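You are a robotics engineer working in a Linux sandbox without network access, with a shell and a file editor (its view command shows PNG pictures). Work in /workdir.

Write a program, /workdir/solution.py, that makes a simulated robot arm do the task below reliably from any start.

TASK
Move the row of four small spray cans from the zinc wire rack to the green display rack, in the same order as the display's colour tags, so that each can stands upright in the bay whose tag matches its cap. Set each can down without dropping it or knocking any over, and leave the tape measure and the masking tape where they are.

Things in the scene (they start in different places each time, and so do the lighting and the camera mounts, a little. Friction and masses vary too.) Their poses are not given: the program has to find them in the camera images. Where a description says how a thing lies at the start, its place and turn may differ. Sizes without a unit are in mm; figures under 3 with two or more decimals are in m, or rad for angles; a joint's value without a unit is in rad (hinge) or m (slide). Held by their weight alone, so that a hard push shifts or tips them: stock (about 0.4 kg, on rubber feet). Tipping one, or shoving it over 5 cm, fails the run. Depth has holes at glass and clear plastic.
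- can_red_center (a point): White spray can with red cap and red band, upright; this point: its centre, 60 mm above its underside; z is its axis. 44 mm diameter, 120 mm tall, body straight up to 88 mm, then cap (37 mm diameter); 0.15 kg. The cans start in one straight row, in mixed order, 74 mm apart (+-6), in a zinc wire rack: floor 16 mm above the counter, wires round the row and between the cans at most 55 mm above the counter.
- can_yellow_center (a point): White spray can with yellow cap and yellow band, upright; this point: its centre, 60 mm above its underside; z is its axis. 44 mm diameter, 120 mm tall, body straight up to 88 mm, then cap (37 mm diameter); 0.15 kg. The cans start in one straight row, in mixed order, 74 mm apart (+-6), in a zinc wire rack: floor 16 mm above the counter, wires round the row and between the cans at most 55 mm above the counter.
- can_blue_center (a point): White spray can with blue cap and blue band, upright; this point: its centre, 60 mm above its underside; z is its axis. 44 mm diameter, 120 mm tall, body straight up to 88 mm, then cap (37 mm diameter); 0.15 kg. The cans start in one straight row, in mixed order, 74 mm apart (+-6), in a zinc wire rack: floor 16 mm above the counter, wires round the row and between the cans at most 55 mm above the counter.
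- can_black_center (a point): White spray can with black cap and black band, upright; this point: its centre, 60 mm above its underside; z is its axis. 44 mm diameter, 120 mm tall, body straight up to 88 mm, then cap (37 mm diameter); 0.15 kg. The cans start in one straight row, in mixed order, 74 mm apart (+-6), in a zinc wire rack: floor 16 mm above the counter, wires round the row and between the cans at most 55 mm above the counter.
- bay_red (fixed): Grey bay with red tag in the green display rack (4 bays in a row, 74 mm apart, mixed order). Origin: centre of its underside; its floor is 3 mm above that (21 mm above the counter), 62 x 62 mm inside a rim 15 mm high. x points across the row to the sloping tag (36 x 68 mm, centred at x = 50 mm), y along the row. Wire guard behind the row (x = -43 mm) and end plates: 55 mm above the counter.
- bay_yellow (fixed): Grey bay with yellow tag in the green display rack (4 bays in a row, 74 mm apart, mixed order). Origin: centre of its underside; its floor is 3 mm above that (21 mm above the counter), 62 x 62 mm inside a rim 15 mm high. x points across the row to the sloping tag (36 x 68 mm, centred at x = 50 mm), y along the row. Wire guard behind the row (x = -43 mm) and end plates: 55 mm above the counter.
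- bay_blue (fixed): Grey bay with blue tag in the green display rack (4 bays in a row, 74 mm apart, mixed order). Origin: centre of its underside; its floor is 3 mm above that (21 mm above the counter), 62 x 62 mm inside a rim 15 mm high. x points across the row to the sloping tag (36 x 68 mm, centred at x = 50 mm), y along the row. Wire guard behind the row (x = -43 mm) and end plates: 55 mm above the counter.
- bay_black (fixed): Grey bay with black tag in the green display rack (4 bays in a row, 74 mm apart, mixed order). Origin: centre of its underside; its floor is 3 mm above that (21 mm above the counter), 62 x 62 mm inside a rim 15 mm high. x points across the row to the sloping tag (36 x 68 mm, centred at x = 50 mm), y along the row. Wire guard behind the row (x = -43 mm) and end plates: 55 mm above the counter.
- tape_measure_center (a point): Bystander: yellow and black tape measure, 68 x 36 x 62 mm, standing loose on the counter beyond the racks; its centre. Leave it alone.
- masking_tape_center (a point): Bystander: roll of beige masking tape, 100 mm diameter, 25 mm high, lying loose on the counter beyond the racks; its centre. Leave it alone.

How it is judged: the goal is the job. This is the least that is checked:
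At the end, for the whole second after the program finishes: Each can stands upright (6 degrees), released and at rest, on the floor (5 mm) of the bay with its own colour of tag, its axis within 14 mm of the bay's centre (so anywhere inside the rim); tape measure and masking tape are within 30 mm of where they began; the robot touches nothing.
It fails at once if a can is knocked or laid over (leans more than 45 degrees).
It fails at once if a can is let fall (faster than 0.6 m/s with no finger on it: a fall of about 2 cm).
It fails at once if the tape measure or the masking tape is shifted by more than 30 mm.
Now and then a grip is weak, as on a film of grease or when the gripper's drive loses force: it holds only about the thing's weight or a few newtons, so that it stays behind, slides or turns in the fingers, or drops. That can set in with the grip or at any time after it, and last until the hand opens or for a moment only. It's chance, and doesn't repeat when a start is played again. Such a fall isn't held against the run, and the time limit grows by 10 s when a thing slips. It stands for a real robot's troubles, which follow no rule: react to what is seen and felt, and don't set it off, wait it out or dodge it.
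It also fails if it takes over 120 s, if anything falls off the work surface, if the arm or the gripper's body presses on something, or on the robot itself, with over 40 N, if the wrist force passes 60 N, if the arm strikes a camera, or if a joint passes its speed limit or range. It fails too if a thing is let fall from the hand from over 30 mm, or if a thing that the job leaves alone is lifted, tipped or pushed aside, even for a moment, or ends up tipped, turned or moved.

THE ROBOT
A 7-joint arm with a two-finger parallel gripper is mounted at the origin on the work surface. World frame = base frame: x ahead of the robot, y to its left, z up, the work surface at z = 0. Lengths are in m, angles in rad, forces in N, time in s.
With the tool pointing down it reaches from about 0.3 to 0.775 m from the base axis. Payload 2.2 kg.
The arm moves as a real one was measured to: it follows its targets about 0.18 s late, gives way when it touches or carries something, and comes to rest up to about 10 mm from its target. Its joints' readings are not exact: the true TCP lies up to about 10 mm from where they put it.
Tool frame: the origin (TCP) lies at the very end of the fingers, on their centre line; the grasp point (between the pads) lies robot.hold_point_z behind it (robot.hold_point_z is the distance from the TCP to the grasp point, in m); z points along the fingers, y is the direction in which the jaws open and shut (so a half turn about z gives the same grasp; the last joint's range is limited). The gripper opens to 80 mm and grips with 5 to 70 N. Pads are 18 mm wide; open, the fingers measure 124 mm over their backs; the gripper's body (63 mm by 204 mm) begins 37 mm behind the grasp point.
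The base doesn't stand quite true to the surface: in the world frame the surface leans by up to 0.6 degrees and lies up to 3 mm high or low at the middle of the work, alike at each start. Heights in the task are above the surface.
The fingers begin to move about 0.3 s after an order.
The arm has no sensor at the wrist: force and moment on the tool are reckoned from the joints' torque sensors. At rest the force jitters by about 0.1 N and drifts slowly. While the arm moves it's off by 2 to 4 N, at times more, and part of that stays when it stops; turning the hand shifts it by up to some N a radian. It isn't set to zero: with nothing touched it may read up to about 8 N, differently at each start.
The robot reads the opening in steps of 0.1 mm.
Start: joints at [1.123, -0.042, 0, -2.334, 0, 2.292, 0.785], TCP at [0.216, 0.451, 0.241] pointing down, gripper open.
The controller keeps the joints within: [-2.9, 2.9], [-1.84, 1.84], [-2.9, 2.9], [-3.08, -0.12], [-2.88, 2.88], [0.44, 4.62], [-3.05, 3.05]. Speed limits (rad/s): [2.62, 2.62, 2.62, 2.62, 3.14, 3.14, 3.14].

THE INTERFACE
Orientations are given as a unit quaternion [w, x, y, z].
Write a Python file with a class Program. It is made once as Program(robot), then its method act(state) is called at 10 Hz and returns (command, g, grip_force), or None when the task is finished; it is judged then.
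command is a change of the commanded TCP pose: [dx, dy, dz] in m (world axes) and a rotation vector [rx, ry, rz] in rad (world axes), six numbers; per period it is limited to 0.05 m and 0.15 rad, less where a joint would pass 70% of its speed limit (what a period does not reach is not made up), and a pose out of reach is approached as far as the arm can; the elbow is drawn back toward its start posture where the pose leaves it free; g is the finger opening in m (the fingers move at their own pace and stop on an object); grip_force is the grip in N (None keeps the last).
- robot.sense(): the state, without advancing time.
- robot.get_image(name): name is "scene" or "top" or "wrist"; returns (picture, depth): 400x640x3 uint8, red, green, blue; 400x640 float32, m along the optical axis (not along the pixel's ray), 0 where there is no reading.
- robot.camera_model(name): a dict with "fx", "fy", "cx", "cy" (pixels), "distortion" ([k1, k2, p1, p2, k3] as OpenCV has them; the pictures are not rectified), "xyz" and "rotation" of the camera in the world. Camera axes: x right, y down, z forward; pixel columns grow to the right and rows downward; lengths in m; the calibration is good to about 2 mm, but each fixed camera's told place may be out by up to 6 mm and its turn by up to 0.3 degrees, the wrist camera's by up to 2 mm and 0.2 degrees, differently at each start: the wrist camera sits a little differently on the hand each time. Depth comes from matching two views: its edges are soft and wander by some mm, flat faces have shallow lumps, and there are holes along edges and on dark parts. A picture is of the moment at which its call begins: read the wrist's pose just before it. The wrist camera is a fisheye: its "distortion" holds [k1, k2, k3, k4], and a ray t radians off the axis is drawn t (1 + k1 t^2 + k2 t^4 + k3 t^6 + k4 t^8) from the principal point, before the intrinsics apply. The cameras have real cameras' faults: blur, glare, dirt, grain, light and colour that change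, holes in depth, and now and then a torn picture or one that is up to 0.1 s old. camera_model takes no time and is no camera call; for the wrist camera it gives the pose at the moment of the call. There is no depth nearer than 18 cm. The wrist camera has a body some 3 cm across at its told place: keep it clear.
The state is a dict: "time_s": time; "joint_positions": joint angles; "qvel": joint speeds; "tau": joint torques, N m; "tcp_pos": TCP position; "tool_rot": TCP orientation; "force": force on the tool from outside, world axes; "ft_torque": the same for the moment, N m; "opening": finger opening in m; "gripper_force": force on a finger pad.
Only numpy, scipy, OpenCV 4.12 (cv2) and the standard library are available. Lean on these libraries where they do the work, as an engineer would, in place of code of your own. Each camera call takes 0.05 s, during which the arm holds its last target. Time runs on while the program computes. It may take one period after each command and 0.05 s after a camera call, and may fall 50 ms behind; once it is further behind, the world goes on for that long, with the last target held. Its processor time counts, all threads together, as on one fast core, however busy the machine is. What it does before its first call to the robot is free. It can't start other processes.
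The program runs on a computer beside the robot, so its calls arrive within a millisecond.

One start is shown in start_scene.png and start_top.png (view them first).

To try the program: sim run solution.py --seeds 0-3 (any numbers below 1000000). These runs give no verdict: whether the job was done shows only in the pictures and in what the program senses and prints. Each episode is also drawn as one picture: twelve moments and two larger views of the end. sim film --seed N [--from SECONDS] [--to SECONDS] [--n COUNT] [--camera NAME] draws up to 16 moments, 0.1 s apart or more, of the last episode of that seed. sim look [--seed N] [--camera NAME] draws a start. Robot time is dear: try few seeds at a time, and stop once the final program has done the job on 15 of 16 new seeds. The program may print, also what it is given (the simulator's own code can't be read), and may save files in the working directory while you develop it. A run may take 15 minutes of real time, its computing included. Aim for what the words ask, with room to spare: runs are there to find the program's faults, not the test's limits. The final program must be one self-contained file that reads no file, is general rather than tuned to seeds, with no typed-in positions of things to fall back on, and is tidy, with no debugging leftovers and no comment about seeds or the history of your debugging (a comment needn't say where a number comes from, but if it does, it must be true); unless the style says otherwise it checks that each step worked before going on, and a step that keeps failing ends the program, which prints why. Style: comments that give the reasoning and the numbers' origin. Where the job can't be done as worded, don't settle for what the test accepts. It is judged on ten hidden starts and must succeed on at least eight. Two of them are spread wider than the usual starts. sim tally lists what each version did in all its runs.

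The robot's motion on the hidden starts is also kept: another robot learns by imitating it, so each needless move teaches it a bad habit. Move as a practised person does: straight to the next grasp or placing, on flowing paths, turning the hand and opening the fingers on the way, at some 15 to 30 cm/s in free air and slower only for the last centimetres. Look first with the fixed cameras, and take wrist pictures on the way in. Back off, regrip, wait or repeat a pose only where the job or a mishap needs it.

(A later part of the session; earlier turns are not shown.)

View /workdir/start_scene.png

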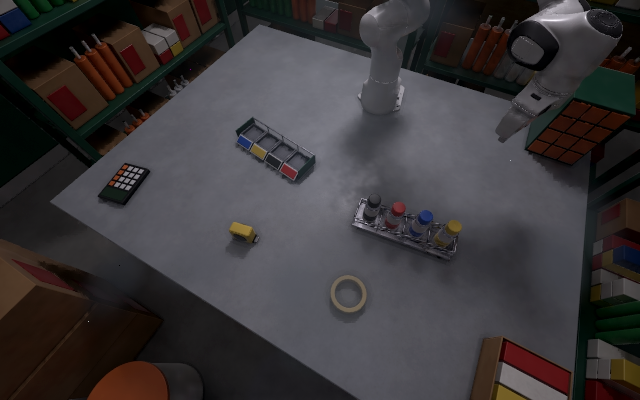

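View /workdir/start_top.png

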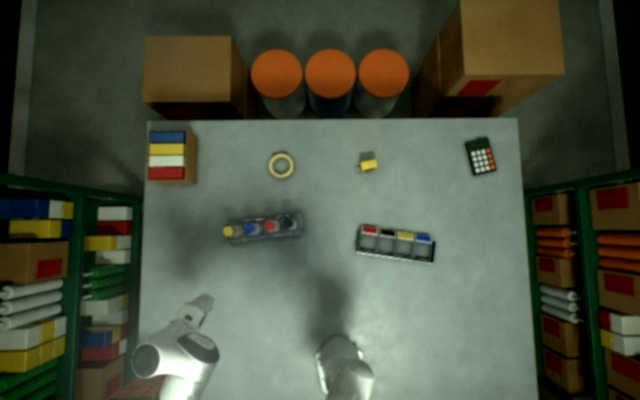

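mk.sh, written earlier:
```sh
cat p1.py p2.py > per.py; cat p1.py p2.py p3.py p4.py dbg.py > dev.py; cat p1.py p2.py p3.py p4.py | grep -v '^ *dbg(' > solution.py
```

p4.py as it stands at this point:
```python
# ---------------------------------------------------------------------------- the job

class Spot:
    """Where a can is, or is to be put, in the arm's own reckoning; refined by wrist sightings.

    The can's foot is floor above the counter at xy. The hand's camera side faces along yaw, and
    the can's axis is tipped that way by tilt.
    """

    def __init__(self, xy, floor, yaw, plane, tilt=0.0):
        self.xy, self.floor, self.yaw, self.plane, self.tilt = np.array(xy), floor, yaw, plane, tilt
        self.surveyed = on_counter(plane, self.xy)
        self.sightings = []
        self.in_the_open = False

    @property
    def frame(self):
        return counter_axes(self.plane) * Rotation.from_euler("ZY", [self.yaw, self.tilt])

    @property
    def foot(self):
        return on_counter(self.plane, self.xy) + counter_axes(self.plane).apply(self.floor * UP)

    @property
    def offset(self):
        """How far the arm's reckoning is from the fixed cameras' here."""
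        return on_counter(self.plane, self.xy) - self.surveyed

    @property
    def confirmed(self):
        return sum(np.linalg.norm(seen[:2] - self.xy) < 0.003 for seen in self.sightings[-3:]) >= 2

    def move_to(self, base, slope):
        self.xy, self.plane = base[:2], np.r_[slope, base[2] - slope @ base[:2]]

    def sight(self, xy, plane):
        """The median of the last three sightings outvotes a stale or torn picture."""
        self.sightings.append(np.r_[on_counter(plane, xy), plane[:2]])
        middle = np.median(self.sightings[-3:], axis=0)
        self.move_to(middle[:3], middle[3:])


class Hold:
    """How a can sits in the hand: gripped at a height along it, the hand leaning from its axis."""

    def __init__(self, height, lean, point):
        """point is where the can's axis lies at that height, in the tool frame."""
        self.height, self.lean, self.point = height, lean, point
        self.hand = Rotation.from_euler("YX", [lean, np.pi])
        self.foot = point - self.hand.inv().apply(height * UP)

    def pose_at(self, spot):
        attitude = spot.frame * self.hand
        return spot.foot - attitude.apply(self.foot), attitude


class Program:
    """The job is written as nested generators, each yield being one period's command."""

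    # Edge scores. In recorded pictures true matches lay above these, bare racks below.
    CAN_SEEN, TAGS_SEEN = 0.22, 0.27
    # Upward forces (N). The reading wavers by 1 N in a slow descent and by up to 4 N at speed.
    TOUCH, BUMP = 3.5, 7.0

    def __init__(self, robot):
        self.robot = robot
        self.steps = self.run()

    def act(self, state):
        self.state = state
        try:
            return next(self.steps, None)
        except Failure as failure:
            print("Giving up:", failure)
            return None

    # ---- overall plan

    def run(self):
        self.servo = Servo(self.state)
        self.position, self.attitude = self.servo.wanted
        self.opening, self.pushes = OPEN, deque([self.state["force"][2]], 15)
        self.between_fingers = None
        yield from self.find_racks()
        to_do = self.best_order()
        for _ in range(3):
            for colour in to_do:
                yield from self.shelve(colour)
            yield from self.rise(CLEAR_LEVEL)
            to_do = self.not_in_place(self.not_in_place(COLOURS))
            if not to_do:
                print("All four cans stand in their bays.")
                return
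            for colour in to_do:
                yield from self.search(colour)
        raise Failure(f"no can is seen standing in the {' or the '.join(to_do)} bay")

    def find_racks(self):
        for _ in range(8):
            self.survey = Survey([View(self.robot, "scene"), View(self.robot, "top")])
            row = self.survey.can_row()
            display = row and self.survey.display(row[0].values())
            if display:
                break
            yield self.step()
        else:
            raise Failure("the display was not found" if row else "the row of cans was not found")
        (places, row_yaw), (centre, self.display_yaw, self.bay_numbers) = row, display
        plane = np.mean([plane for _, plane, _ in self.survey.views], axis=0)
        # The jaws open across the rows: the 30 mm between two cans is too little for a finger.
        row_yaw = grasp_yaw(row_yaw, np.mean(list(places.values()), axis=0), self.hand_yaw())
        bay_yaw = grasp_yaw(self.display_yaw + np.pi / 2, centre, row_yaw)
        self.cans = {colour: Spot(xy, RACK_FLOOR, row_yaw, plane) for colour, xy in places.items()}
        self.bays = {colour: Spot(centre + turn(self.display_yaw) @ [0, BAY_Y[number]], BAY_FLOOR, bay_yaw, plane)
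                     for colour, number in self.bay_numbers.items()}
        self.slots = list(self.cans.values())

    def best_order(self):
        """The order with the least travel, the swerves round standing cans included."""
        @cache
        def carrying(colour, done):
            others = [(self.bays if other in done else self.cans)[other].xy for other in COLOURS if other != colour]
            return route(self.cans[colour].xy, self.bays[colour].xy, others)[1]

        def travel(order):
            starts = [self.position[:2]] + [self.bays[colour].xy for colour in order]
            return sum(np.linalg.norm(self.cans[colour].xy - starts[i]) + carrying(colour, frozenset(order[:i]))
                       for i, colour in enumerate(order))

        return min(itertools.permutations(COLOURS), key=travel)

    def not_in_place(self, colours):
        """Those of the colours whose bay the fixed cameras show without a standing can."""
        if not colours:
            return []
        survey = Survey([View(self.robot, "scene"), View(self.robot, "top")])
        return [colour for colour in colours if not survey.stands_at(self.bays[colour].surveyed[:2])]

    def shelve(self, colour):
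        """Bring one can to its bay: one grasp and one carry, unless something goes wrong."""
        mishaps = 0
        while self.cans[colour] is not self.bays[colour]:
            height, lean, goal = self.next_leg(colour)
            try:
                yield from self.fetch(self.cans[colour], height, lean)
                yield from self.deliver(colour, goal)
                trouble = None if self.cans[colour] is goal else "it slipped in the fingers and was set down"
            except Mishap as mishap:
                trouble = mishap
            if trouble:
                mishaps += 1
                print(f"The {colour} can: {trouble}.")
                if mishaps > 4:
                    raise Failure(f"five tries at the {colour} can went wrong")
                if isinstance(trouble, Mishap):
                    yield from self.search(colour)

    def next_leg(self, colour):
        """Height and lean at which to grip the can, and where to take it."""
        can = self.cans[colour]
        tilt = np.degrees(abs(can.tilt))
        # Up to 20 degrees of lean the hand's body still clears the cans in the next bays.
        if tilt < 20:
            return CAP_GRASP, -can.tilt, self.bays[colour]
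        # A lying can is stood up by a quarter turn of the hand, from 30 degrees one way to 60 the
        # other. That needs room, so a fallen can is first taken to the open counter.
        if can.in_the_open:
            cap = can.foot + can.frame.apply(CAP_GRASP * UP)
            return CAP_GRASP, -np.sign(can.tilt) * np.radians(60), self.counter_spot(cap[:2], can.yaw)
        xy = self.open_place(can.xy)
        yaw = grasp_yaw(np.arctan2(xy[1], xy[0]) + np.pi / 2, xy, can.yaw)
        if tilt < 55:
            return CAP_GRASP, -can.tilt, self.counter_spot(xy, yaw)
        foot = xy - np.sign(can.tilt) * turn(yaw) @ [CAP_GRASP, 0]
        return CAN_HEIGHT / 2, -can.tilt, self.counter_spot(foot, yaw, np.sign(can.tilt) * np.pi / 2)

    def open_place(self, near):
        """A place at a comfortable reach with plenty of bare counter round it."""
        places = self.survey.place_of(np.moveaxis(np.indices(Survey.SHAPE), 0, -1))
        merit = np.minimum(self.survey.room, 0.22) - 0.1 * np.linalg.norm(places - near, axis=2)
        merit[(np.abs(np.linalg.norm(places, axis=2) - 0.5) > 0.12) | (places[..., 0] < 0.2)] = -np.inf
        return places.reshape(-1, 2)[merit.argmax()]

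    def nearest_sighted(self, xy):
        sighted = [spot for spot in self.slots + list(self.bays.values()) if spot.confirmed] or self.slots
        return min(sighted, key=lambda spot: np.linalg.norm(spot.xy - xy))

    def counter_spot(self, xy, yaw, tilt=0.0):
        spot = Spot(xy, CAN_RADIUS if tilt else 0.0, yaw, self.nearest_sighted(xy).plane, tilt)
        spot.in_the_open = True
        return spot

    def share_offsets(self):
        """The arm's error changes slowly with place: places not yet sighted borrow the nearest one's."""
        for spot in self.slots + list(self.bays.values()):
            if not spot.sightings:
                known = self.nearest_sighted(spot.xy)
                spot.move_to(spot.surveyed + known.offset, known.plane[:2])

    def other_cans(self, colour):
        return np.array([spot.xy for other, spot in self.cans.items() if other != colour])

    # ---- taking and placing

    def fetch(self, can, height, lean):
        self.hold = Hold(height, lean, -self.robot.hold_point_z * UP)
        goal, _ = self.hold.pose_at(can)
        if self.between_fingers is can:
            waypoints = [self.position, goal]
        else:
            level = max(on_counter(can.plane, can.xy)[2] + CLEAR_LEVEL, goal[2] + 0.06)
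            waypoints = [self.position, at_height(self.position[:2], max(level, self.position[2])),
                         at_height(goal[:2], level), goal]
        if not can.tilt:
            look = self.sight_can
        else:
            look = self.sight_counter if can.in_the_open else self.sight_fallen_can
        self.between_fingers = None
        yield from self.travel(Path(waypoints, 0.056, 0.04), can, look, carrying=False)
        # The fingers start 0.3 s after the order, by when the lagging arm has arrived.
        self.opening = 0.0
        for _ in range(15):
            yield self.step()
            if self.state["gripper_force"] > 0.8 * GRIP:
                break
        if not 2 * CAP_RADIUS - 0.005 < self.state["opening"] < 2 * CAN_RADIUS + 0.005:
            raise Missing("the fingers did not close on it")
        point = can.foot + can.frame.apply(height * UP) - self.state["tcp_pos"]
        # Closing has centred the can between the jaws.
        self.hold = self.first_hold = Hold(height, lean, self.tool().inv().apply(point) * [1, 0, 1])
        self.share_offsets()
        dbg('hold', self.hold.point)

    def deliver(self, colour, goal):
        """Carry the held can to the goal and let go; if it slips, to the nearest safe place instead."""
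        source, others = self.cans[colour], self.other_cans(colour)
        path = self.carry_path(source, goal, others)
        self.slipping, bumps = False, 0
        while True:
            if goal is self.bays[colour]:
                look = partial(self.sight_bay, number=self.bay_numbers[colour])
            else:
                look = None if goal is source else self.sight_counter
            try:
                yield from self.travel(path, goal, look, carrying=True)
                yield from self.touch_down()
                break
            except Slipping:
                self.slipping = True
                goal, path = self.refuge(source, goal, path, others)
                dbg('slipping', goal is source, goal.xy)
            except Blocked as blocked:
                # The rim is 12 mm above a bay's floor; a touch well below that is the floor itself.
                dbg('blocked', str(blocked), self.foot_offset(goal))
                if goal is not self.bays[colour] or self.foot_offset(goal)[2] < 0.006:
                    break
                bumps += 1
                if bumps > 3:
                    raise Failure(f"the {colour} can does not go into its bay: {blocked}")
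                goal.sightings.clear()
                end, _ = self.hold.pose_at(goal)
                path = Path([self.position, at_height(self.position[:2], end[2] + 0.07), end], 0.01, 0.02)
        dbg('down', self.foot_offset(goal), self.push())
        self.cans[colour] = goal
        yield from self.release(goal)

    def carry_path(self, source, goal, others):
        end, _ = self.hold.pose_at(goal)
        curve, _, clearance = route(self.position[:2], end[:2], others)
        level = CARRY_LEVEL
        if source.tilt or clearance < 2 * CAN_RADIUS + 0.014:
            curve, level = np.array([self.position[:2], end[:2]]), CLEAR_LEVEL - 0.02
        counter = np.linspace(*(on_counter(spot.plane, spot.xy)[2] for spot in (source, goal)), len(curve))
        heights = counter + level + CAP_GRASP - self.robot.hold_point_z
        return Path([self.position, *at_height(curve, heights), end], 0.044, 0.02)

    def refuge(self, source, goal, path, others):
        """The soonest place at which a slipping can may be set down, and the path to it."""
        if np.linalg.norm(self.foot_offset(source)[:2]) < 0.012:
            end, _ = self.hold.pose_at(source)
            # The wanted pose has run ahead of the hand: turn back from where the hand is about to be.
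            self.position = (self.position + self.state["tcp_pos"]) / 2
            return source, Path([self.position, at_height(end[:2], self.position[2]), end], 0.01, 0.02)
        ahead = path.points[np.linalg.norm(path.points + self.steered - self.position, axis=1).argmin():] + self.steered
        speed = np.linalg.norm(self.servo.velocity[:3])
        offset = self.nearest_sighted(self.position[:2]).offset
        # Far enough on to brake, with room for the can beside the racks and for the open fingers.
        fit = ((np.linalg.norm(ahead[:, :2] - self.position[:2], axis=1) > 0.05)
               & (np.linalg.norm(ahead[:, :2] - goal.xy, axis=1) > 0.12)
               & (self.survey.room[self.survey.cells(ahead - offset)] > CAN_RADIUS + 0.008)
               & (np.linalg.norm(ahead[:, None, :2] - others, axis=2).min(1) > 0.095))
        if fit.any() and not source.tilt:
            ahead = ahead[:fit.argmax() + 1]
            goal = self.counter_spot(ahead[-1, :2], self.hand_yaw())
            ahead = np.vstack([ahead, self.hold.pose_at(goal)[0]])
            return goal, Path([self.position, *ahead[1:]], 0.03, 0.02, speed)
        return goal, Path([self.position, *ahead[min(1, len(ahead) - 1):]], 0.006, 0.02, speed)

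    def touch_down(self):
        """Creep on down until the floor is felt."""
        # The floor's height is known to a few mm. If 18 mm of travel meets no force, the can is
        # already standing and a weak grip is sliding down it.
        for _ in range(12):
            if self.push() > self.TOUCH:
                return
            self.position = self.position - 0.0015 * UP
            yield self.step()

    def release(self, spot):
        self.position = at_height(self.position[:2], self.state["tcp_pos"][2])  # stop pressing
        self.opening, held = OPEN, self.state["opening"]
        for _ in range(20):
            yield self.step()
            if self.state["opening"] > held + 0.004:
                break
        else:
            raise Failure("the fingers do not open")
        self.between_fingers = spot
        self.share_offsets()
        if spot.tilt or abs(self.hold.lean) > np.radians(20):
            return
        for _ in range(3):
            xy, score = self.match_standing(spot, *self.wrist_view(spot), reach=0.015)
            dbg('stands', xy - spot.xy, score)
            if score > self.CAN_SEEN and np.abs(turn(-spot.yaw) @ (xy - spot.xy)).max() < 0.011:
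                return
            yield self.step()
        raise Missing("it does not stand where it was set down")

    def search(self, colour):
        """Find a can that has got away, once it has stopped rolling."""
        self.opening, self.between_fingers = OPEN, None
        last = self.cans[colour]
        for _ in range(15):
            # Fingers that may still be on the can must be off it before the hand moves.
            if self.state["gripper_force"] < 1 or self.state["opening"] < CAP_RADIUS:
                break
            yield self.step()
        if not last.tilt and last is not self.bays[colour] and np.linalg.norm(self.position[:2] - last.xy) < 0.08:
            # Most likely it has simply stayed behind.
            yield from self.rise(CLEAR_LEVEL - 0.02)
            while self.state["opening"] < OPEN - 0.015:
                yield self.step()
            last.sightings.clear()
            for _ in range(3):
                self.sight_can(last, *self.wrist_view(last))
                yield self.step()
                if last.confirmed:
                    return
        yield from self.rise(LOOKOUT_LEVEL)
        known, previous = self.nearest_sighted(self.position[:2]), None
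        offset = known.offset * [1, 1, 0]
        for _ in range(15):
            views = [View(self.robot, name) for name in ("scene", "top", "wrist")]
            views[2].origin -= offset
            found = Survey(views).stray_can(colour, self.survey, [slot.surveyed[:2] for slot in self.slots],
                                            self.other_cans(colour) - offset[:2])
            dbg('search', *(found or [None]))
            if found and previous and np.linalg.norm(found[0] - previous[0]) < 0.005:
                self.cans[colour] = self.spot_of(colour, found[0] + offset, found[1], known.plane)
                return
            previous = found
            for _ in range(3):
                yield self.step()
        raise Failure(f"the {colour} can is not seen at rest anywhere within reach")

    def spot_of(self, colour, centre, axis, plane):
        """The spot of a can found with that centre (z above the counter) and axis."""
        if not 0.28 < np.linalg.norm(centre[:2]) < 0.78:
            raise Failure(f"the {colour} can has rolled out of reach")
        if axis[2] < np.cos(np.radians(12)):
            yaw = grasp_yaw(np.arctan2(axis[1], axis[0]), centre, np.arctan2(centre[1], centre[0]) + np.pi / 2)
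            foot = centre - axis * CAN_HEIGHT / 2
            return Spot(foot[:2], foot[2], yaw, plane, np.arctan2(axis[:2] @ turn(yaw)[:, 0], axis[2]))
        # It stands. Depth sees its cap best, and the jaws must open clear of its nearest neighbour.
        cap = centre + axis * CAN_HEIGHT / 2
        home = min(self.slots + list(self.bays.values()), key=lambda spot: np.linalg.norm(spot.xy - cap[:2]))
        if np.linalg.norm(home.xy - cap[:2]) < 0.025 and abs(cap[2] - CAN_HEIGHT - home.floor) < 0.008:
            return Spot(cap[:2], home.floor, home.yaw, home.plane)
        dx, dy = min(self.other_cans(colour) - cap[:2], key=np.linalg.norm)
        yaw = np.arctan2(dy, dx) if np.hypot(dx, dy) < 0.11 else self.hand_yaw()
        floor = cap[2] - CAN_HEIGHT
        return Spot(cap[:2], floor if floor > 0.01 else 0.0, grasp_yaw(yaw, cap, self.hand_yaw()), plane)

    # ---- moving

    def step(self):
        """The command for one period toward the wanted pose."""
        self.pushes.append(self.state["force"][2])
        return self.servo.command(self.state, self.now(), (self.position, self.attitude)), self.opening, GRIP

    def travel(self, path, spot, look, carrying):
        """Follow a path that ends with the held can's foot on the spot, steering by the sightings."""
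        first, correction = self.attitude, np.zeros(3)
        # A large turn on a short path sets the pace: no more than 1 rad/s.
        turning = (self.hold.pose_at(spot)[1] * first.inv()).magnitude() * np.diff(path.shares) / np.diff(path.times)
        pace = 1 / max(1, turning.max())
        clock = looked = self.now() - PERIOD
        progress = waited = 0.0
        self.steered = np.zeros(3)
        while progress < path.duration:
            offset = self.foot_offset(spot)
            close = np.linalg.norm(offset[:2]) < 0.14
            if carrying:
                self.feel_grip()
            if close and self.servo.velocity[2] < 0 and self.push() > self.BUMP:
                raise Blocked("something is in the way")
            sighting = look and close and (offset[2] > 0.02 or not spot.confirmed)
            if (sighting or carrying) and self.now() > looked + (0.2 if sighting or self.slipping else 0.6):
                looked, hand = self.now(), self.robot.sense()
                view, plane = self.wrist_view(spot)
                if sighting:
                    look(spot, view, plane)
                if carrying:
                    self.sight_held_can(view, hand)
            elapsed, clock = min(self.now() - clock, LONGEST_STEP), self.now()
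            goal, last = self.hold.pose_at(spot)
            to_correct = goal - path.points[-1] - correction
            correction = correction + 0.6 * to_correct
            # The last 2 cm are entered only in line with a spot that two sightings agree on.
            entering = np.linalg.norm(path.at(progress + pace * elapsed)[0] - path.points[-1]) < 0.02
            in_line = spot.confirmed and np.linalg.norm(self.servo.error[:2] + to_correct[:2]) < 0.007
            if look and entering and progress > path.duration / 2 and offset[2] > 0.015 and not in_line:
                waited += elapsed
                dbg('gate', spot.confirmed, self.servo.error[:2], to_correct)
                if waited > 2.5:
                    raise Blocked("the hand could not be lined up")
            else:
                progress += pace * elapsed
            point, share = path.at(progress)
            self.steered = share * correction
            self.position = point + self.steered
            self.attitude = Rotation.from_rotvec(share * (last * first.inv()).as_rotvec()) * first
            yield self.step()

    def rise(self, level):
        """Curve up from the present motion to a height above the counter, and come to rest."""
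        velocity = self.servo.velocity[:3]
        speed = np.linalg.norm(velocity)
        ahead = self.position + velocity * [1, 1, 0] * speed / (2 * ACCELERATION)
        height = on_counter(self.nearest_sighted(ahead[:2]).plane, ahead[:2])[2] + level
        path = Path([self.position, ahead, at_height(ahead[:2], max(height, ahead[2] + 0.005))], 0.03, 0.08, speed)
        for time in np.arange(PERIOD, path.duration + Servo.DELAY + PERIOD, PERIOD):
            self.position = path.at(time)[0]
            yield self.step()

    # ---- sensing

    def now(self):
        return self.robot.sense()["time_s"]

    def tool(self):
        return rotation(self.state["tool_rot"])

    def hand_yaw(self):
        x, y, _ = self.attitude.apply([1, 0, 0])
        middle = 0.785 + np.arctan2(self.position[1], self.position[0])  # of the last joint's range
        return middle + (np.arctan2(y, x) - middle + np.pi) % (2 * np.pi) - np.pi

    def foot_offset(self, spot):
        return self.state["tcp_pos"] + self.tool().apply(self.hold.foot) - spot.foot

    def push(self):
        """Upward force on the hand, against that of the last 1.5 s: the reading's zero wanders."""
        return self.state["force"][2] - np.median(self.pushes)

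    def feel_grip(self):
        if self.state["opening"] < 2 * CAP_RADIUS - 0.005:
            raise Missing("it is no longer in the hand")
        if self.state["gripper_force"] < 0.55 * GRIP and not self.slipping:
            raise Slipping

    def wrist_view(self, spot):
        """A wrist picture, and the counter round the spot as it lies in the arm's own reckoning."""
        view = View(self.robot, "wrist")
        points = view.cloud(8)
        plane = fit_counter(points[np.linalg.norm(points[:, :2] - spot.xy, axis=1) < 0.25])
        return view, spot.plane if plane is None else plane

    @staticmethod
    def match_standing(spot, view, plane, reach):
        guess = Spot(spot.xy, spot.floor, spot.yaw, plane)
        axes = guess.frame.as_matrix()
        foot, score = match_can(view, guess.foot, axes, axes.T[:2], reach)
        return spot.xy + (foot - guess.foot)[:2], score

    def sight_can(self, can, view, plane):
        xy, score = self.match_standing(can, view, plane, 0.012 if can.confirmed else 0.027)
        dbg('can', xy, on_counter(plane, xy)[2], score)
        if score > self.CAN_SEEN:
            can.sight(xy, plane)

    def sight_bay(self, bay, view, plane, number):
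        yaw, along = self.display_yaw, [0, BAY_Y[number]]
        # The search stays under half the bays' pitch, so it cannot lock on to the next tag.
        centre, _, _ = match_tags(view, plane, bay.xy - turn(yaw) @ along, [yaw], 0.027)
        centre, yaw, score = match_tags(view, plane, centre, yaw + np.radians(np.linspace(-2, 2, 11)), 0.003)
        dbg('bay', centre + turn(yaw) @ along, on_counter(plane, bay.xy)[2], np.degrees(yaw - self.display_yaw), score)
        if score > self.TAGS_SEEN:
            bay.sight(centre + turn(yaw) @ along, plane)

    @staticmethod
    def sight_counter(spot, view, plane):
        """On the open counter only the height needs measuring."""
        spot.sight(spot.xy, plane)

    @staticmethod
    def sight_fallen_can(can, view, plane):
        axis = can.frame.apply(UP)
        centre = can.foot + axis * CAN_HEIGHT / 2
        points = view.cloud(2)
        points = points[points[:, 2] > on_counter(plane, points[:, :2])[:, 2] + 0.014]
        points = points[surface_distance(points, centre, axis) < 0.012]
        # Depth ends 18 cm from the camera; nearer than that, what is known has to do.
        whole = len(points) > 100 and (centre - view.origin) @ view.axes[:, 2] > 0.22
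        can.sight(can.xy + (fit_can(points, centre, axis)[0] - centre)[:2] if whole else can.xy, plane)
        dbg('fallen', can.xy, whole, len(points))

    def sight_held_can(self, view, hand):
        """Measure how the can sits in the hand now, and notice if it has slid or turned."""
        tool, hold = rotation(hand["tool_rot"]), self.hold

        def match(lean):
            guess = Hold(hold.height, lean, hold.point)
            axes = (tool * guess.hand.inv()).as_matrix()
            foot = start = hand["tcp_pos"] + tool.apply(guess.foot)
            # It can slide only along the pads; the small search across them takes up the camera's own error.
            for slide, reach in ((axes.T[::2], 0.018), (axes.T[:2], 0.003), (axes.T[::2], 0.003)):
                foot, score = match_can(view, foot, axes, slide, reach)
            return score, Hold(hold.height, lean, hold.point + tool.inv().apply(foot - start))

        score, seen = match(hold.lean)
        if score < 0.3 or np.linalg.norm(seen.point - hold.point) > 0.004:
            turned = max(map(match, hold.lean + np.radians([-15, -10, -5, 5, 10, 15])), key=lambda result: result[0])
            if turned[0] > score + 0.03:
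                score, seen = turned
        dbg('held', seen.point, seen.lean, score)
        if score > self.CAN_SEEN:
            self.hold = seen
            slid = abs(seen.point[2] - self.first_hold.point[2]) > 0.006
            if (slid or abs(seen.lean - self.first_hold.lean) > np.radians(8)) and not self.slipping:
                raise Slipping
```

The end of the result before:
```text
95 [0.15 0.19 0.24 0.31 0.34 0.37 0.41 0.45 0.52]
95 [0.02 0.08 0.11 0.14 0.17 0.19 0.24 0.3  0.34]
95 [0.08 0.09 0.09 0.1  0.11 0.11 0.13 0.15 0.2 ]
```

```bash
cd /workdir; python3 - <<'E'
s=open('p4.py').read()
s=s.replace("""            last.sightings.clear()
            for _ in range(3):
                self.sight_can(last, *self.wrist_view(last))
                yield self.step()
                if last.confirmed:
                    return
""","""            last.sightings.clear()
            view, plane = self.wrist_view(last)
            xy, score = self.match_standing(last, view, plane, reach=0.021)
            dbg('behind', xy - last.xy, score)
            if score > self.CAN_CERTAIN:
                last.sight(xy, plane)
                return
""")
s=s.replace("""    # Edge scores. In recorded pictures true matches lay above these, bare racks below.
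    CAN_SEEN, TAGS_SEEN = 0.22, 0.27
""","""    # Edge scores. In recorded pictures a can scored 0.3 to 0.5 (less when blurred) and bare wires
    # about 0.15; the tags scored 0.3 to 0.7, and other things no more than 0.2.
    CAN_SEEN, CAN_CERTAIN, TAGS_SEEN = 0.22, 0.29, 0.27
""").replace("if score < 0.3 or","if score < self.CAN_CERTAIN or")
open('p4.py','w').write(s)
E
sh mk.sh; rm -r d/r*; sim run dev.py --seeds 5-6; grep -h '^  ' d/r4791853/log; grep -hE 'gate|stands|down|slip|block' d/r4710522/log
```

```text
seed 5: ran (33.46 s, 0.26 s of it while the program computed)
  peaks (forces smoothed over 0.04 s; joint_speed as a share of its limit): {'wrist_N': 7.59, 'joint_speed': 0.33}
  printed:
    d/r4791853
    All four cans stand in their bays.
seed 6: ran (30.33 s, 0.23 s of it while the program computed)
  peaks (forces smoothed over 0.04 s; joint_speed as a share of its limit): {'wrist_N': 4.55, 'joint_speed': 0.4}
  printed:
    d/r4710522
    All four cans stand in their bays.
seed 5 drawn, picture: /workdir/pics/film_29_5.png
seed 6 drawn, picture: /workdir/pics/film_29_6.png
2 run
   2.56 can [0.5284, -0.0752] 0.0075 0.2693
   2.81 can [0.5278, -0.0776] 0.0065 0.2932
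   3.06 can [0.5269, -0.0776] 0.0057 0.3482
   3.31 can [0.526, -0.077] 0.0054 0.3441
   4.26 hold [-0.0005, -0.0, -0.0105]
   4.86 held [0.0019, 0.0015, -0.012] -0.0 0.4012
   5.51 held [0.0019, 0.0015, -0.012] -0.0 0.3971
   6.16 held [0.0019, 0.0015, -0.012] -0.0 0.3947
   6.41 bay [0.5157, 0.393] 0.0099 0.4 0.4295
   6.41 held [0.0019, 0.0015, -0.012] -0.0 0.3973
   6.66 bay [0.516, 0.3933] 0.0103 0.0 0.3215
   6.66 held [0.0019, 0.0015, -0.012] -0.0 0.4206
   6.91 bay [0.5152, 0.3938] 0.0104 0.0 0.3971
   6.91 held [0.0019, 0.0015, -0.012] -0.0 0.4108
   7.76 down [0.0002, 0.0008, 0.0013] 3.8737
   8.16 stands [-0.0011, 0.0005] 0.4014
   11.01 can [0.5287, -0.3037] 0.0062 0.191
   11.26 can [0.5281, -0.3049] 0.0054 0.2491
   11.51 can [0.5275, -0.3043] 0.0047 0.3337
   11.76 can [0.5272, -0.3037] 0.0044 0.3374
   12.71 hold [-0.0011, -0.0, -0.0094]
   13.31 held [0.001, 0.0015, -0.0103] -0.0 0.3906
   13.96 held [0.001, 0.0015, -0.0103] -0.0 0.3872
   14.61 held [0.0013, 0.0015, -0.0109] -0.0 0.3748
   15.16 bay [0.4894, 0.2467] 0.0075 0.0 0.3479
   15.16 held [0.0013, 0.0015, -0.0109] -0.0 0.3772
   15.41 bay [0.49, 0.247] 0.0081 0.0 0.5317
   15.41 held [0.001, 0.0012, -0.0106] -0.0 0.3911
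   15.66 bay [0.49, 0.2471] 0.0083 0.0 0.6821
   15.66 held [0.001, 0.0015, -0.0106] -0.0 0.4069
   15.91 bay [0.4894, 0.2473] 0.0083 0.0 0.6779
   15.91 held [0.001, 0.0012, -0.0106] -0.0 0.4035
   16.56 down [0.0008, 0.0009, 0.0007] 7.0631
   16.96 stands [-0.0002, 0.0006] 0.3831
   18.71 can [0.5285, -0.1522] 0.007 0.2668
   18.96 can [0.5276, -0.1534] 0.0063 0.2934
   19.21 can [0.5268, -0.1534] 0.0055 0.3395
   19.46 can [0.5267, -0.1531] 0.0052 0.3293
   20.41 hold [-0.0015, -0.0, -0.0095]
   21.01 held [0.0009, 0.0015, -0.0113] -0.0 0.3374
   21.66 held [0.0006, 0.0015, -0.0107] -0.0 0.3279
   21.91 bay [0.4758, 0.1735] 0.006 -0.4 0.2359
   21.91 held [0.0006, 0.0012, -0.0107] -0.0 0.3247
   22.16 bay [0.4762, 0.1737] 0.007 0.0 0.3722
   22.16 held [0.0006, 0.0012, -0.0107] -0.0 0.3252
   22.41 bay [0.4762, 0.1734] 0.0074 0.0 0.5325
   22.41 held [0.0006, 0.0012, -0.0107] -0.0 0.3652
   22.66 bay [0.4759, 0.1741] 0.0075 0.0 0.5156
   22.66 held [0.0006, 0.0012, -0.0107] -0.0 0.385
   23.01 down [0.0014, 0.0007, 0.0011] 17.1036
   23.41 stands [0.0001, 0.0006] 0.3892
   25.16 can [0.5306, -0.2263] 0.0068 0.3341
   25.41 can [0.5294, -0.2284] 0.006 0.3729
   25.66 can [0.5291, -0.2282] 0.0052 0.4089
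   25.91 can [0.5288, -0.2276] 0.0048 0.4141
   26.86 hold [-0.0009, -0.0, -0.009]
   27.46 held [0.0018, 0.0015, -0.0099] -0.0 0.4338
   28.11 held [0.0018, 0.0012, -0.0099] -0.0 0.4289
   28.76 held [0.0018, 0.0012, -0.0099] -0.0 0.4354
   29.31 bay [0.5034, 0.3204] 0.0077 -0.4 0.4927
   29.31 held [0.0018, 0.0012, -0.0099] -0.0 0.4518
   29.56 bay [0.5035, 0.3179] 0.0084 1.2 0.4972
   29.56 held [0.0018, 0.0012, -0.0099] -0.0 0.4533
   29.81 bay [0.5022, 0.3212] 0.0089 -0.4 0.3724
   29.81 held [0.0018, 0.0012, -0.0099] -0.0 0.437
   30.06 bay [0.5028, 0.3204] 0.0093 0.0 0.4772
   30.06 held [0.0018, 0.0012, -0.0099] -0.0 0.4454
   30.71 down [0.0003, 0.0007, 0.0011] 5.4245
   31.11 stands [-0.0015, 0.0003] 0.4229
   6.53 down [0.0003, 0.0016, -0.002] 9.8355
   6.93 stands [0.0004, 0.0012] 0.3526
   12.43 down [0.0006, 0.0001, -0.0005] 3.79
   12.83 stands [0.0, 0.0] 0.3482
   19.58 down [0.0011, 0.001, 0.0001] 4.0474
   19.98 stands [0.0003, -0.0003] 0.3781
   27.58 down [0.0007, 0.0021, 0.0002] 4.6674
   27.98 stands [-0.0006, 0.0003] 0.4836
```

```bash
cd /workdir; grep -E '^2[23]\.' d/r4791853/log; python3 - <<'E'
s=open('p4.py').read()
s=s.replace("""            to_correct = goal - path.points[-1] - correction
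""","""            # A carried can stops 2 mm short: touch_down covers the rest, slowly.
            to_correct = goal + 0.002 * carrying * UP - path.points[-1] - correction
""").replace("(offset[2] > 0.02 or not spot.confirmed)","(offset[2] > (0.045 if carrying else 0.02) or not spot.confirmed)")
s=s.replace("""            if (sighting or carrying) and self.now()""","""            watching = carrying and not close
            if (sighting or watching) and self.now()""")
open('p4.py','w').write(s)
E
sh mk.sh; sim run dev.py --seeds 7-14 | grep -v drawn
```

```text
22.06 p  486.2   85.6  190.7 | ref-p   -9.1   62.4   -1.8 | F    0.9   -5.6   -2.8 | op 36.2 gf 45.0 | (0.0, 45.0)
22.16 p  480.8  112.2  190.7 | ref-p   -6.8   53.1  -14.3 | F    1.7   -4.1   -3.3 | op 36.2 gf 45.0 | (0.0, 45.0)
22.31 p  472.4  145.6  188.2 | ref-p    0.4   25.8  -25.6 | F    0.4   -3.1   -1.4 | op 36.2 gf 45.0 | (0.0, 45.0)
22.41 p  469.7  157.7  181.6 | ref-p    2.7   15.3  -36.9 | F    0.6   -4.4   -1.2 | op 36.2 gf 45.0 | (0.0, 45.0)
22.56 p  468.7  168.5  163.4 | ref-p    3.6    4.4  -26.4 | F   -0.3   -4.5   -3.1 | op 36.2 gf 45.0 | (0.0, 45.0)
22.66 p  469.6  171.2  150.6 | ref-p    2.8    1.6  -20.9 | F    0.6   -3.7   -3.0 | op 36.2 gf 45.0 | (0.0, 45.0)
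22.81 p  472.7  173.0  135.9 | ref-p   -0.3   -0.2   -9.4 | F    0.9   -3.8   -2.7 | op 36.2 gf 45.0 | (0.0, 45.0)
22.91 p  474.2  173.6  130.1 | ref-p   -1.9   -0.8   -5.5 | F    1.1   -4.8   -2.6 | op 36.2 gf 45.0 | (0.0, 45.0)
23.01 p  474.0  173.3  125.7 | ref-p   -1.7   -0.4    0.0 | F   -5.3   -5.6   14.3 | op 36.2 gf 44.9 | (0.068, 45.0)
23.11 p  474.2  173.7  125.7 | ref-p   -1.9   -0.8    0.0 | F    0.4   -4.9   -0.4 | op 36.2 gf 44.9 | (0.068, 45.0)
23.21 p  473.9  173.9  125.8 | ref-p   -1.5   -1.1   -0.1 | F    0.7   -4.8   -2.9 | op 36.2 gf 44.9 | (0.068, 45.0)
23.31 p  473.4  173.5  125.7 | ref-p   -1.1   -0.6    0.0 | F   -0.3   -4.3   -0.4 | op 36.2 gf 44.9 | (0.068, 45.0)
23.41 p  473.4  173.0  125.6 | ref-p   -1.1   -0.2    3.2 | F    0.0   -4.7   -0.6 | op 42.5 gf 0.0 | (0.068, 45.0)
23.56 p  473.7  172.3  125.6 | ref-p   -1.4    0.5   11.5 | F    0.1   -4.6   -1.0 | op 57.0 gf 0.0 | (0.068, 45.0)
23.66 p  474.2  172.3  127.3 | ref-p   -1.7   -0.2   24.1 | F    0.1   -5.1   -1.6 | op 65.8 gf 0.0 | (0.068, 45.0)
23.76 p  474.2  172.0  132.7 | ref-p   -1.1   -4.7   36.5 | F    0.7   -5.7   -1.8 | op 67.7 gf 0.0 | (0.068, 45.0)
23.86 p  473.6  170.7  143.2 | ref-p    0.8  -12.3   39.1 | F    0.1   -5.2   -2.3 | op 68.0 gf 0.0 | (0.068, 45.0)
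23.96 p  472.8  166.9  158.2 | ref-p    3.4  -21.9   32.9 | F   -0.5   -4.5   -2.2 | op 68.0 gf 0.0 | (0.068, 45.0)
seed 7: ran (32.87 s, 0.23 s of it while the program computed)
  peaks (forces smoothed over 0.04 s; joint_speed as a share of its limit): {'wrist_N': 5.27, 'joint_speed': 0.34}
  printed:
    d/r4602475
    The blue can: it slipped in the fingers and was set down.
    All four cans stand in their bays.
seed 8: ran (31.07 s, 0.22 s of it while the program computed)
  peaks (forces smoothed over 0.04 s; joint_speed as a share of its limit): {'wrist_N': 9.05, 'joint_speed': 0.35}
  printed:
    d/r4753122
    All four cans stand in their bays.
seed 9: ran (49.9 s, 0.55 s of it while the program computed)
  peaks (forces smoothed over 0.04 s; joint_speed as a share of its limit): {'wrist_N': 4.64, 'joint_speed': 0.34}
  printed:
    d/r4901094
    Giving up: no can is seen standing in the red bay
seed 10: ran (30.61 s, 0.26 s of it while the program computed)
  peaks (forces smoothed over 0.04 s; joint_speed as a share of its limit): {'wrist_N': 5.7, 'joint_speed': 0.33}
  printed:
    d/r4717123
    All four cans stand in their bays.
seed 11: ran (32.07 s, 0.23 s of it while the program computed)
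  peaks (forces smoothed over 0.04 s; joint_speed as a share of its limit): {'wrist_N': 5.73, 'joint_speed': 0.32}
  printed:
    d/r4866932
    All four cans stand in their bays.
seed 12: ran (36.6 s, 0.25 s of it while the program computed)
  peaks (forces smoothed over 0.04 s; joint_speed as a share of its limit): {'wrist_N': 7.23, 'joint_speed': 0.32}
  printed:
    d/r4837022
    All four cans stand in their bays.
seed 13: ran (34.46 s, 0.26 s of it while the program computed)
  peaks (forces smoothed over 0.04 s; joint_speed as a share of its limit): {'wrist_N': 5.17, 'joint_speed': 0.4}
  printed:
    d/r4994297
    The black can: it slipped in the fingers and was set down.
    All four cans stand in their bays.
seed 14: ran (48.21 s, 0.31 s of it while the program computed)
  peaks (forces smoothed over 0.04 s; joint_speed as a share of its limit): {'wrist_N': 4.01, 'joint_speed': 0.35}
  printed:
    d/r5046036
    Giving up: no can is seen standing in the blue bay
8 run
```

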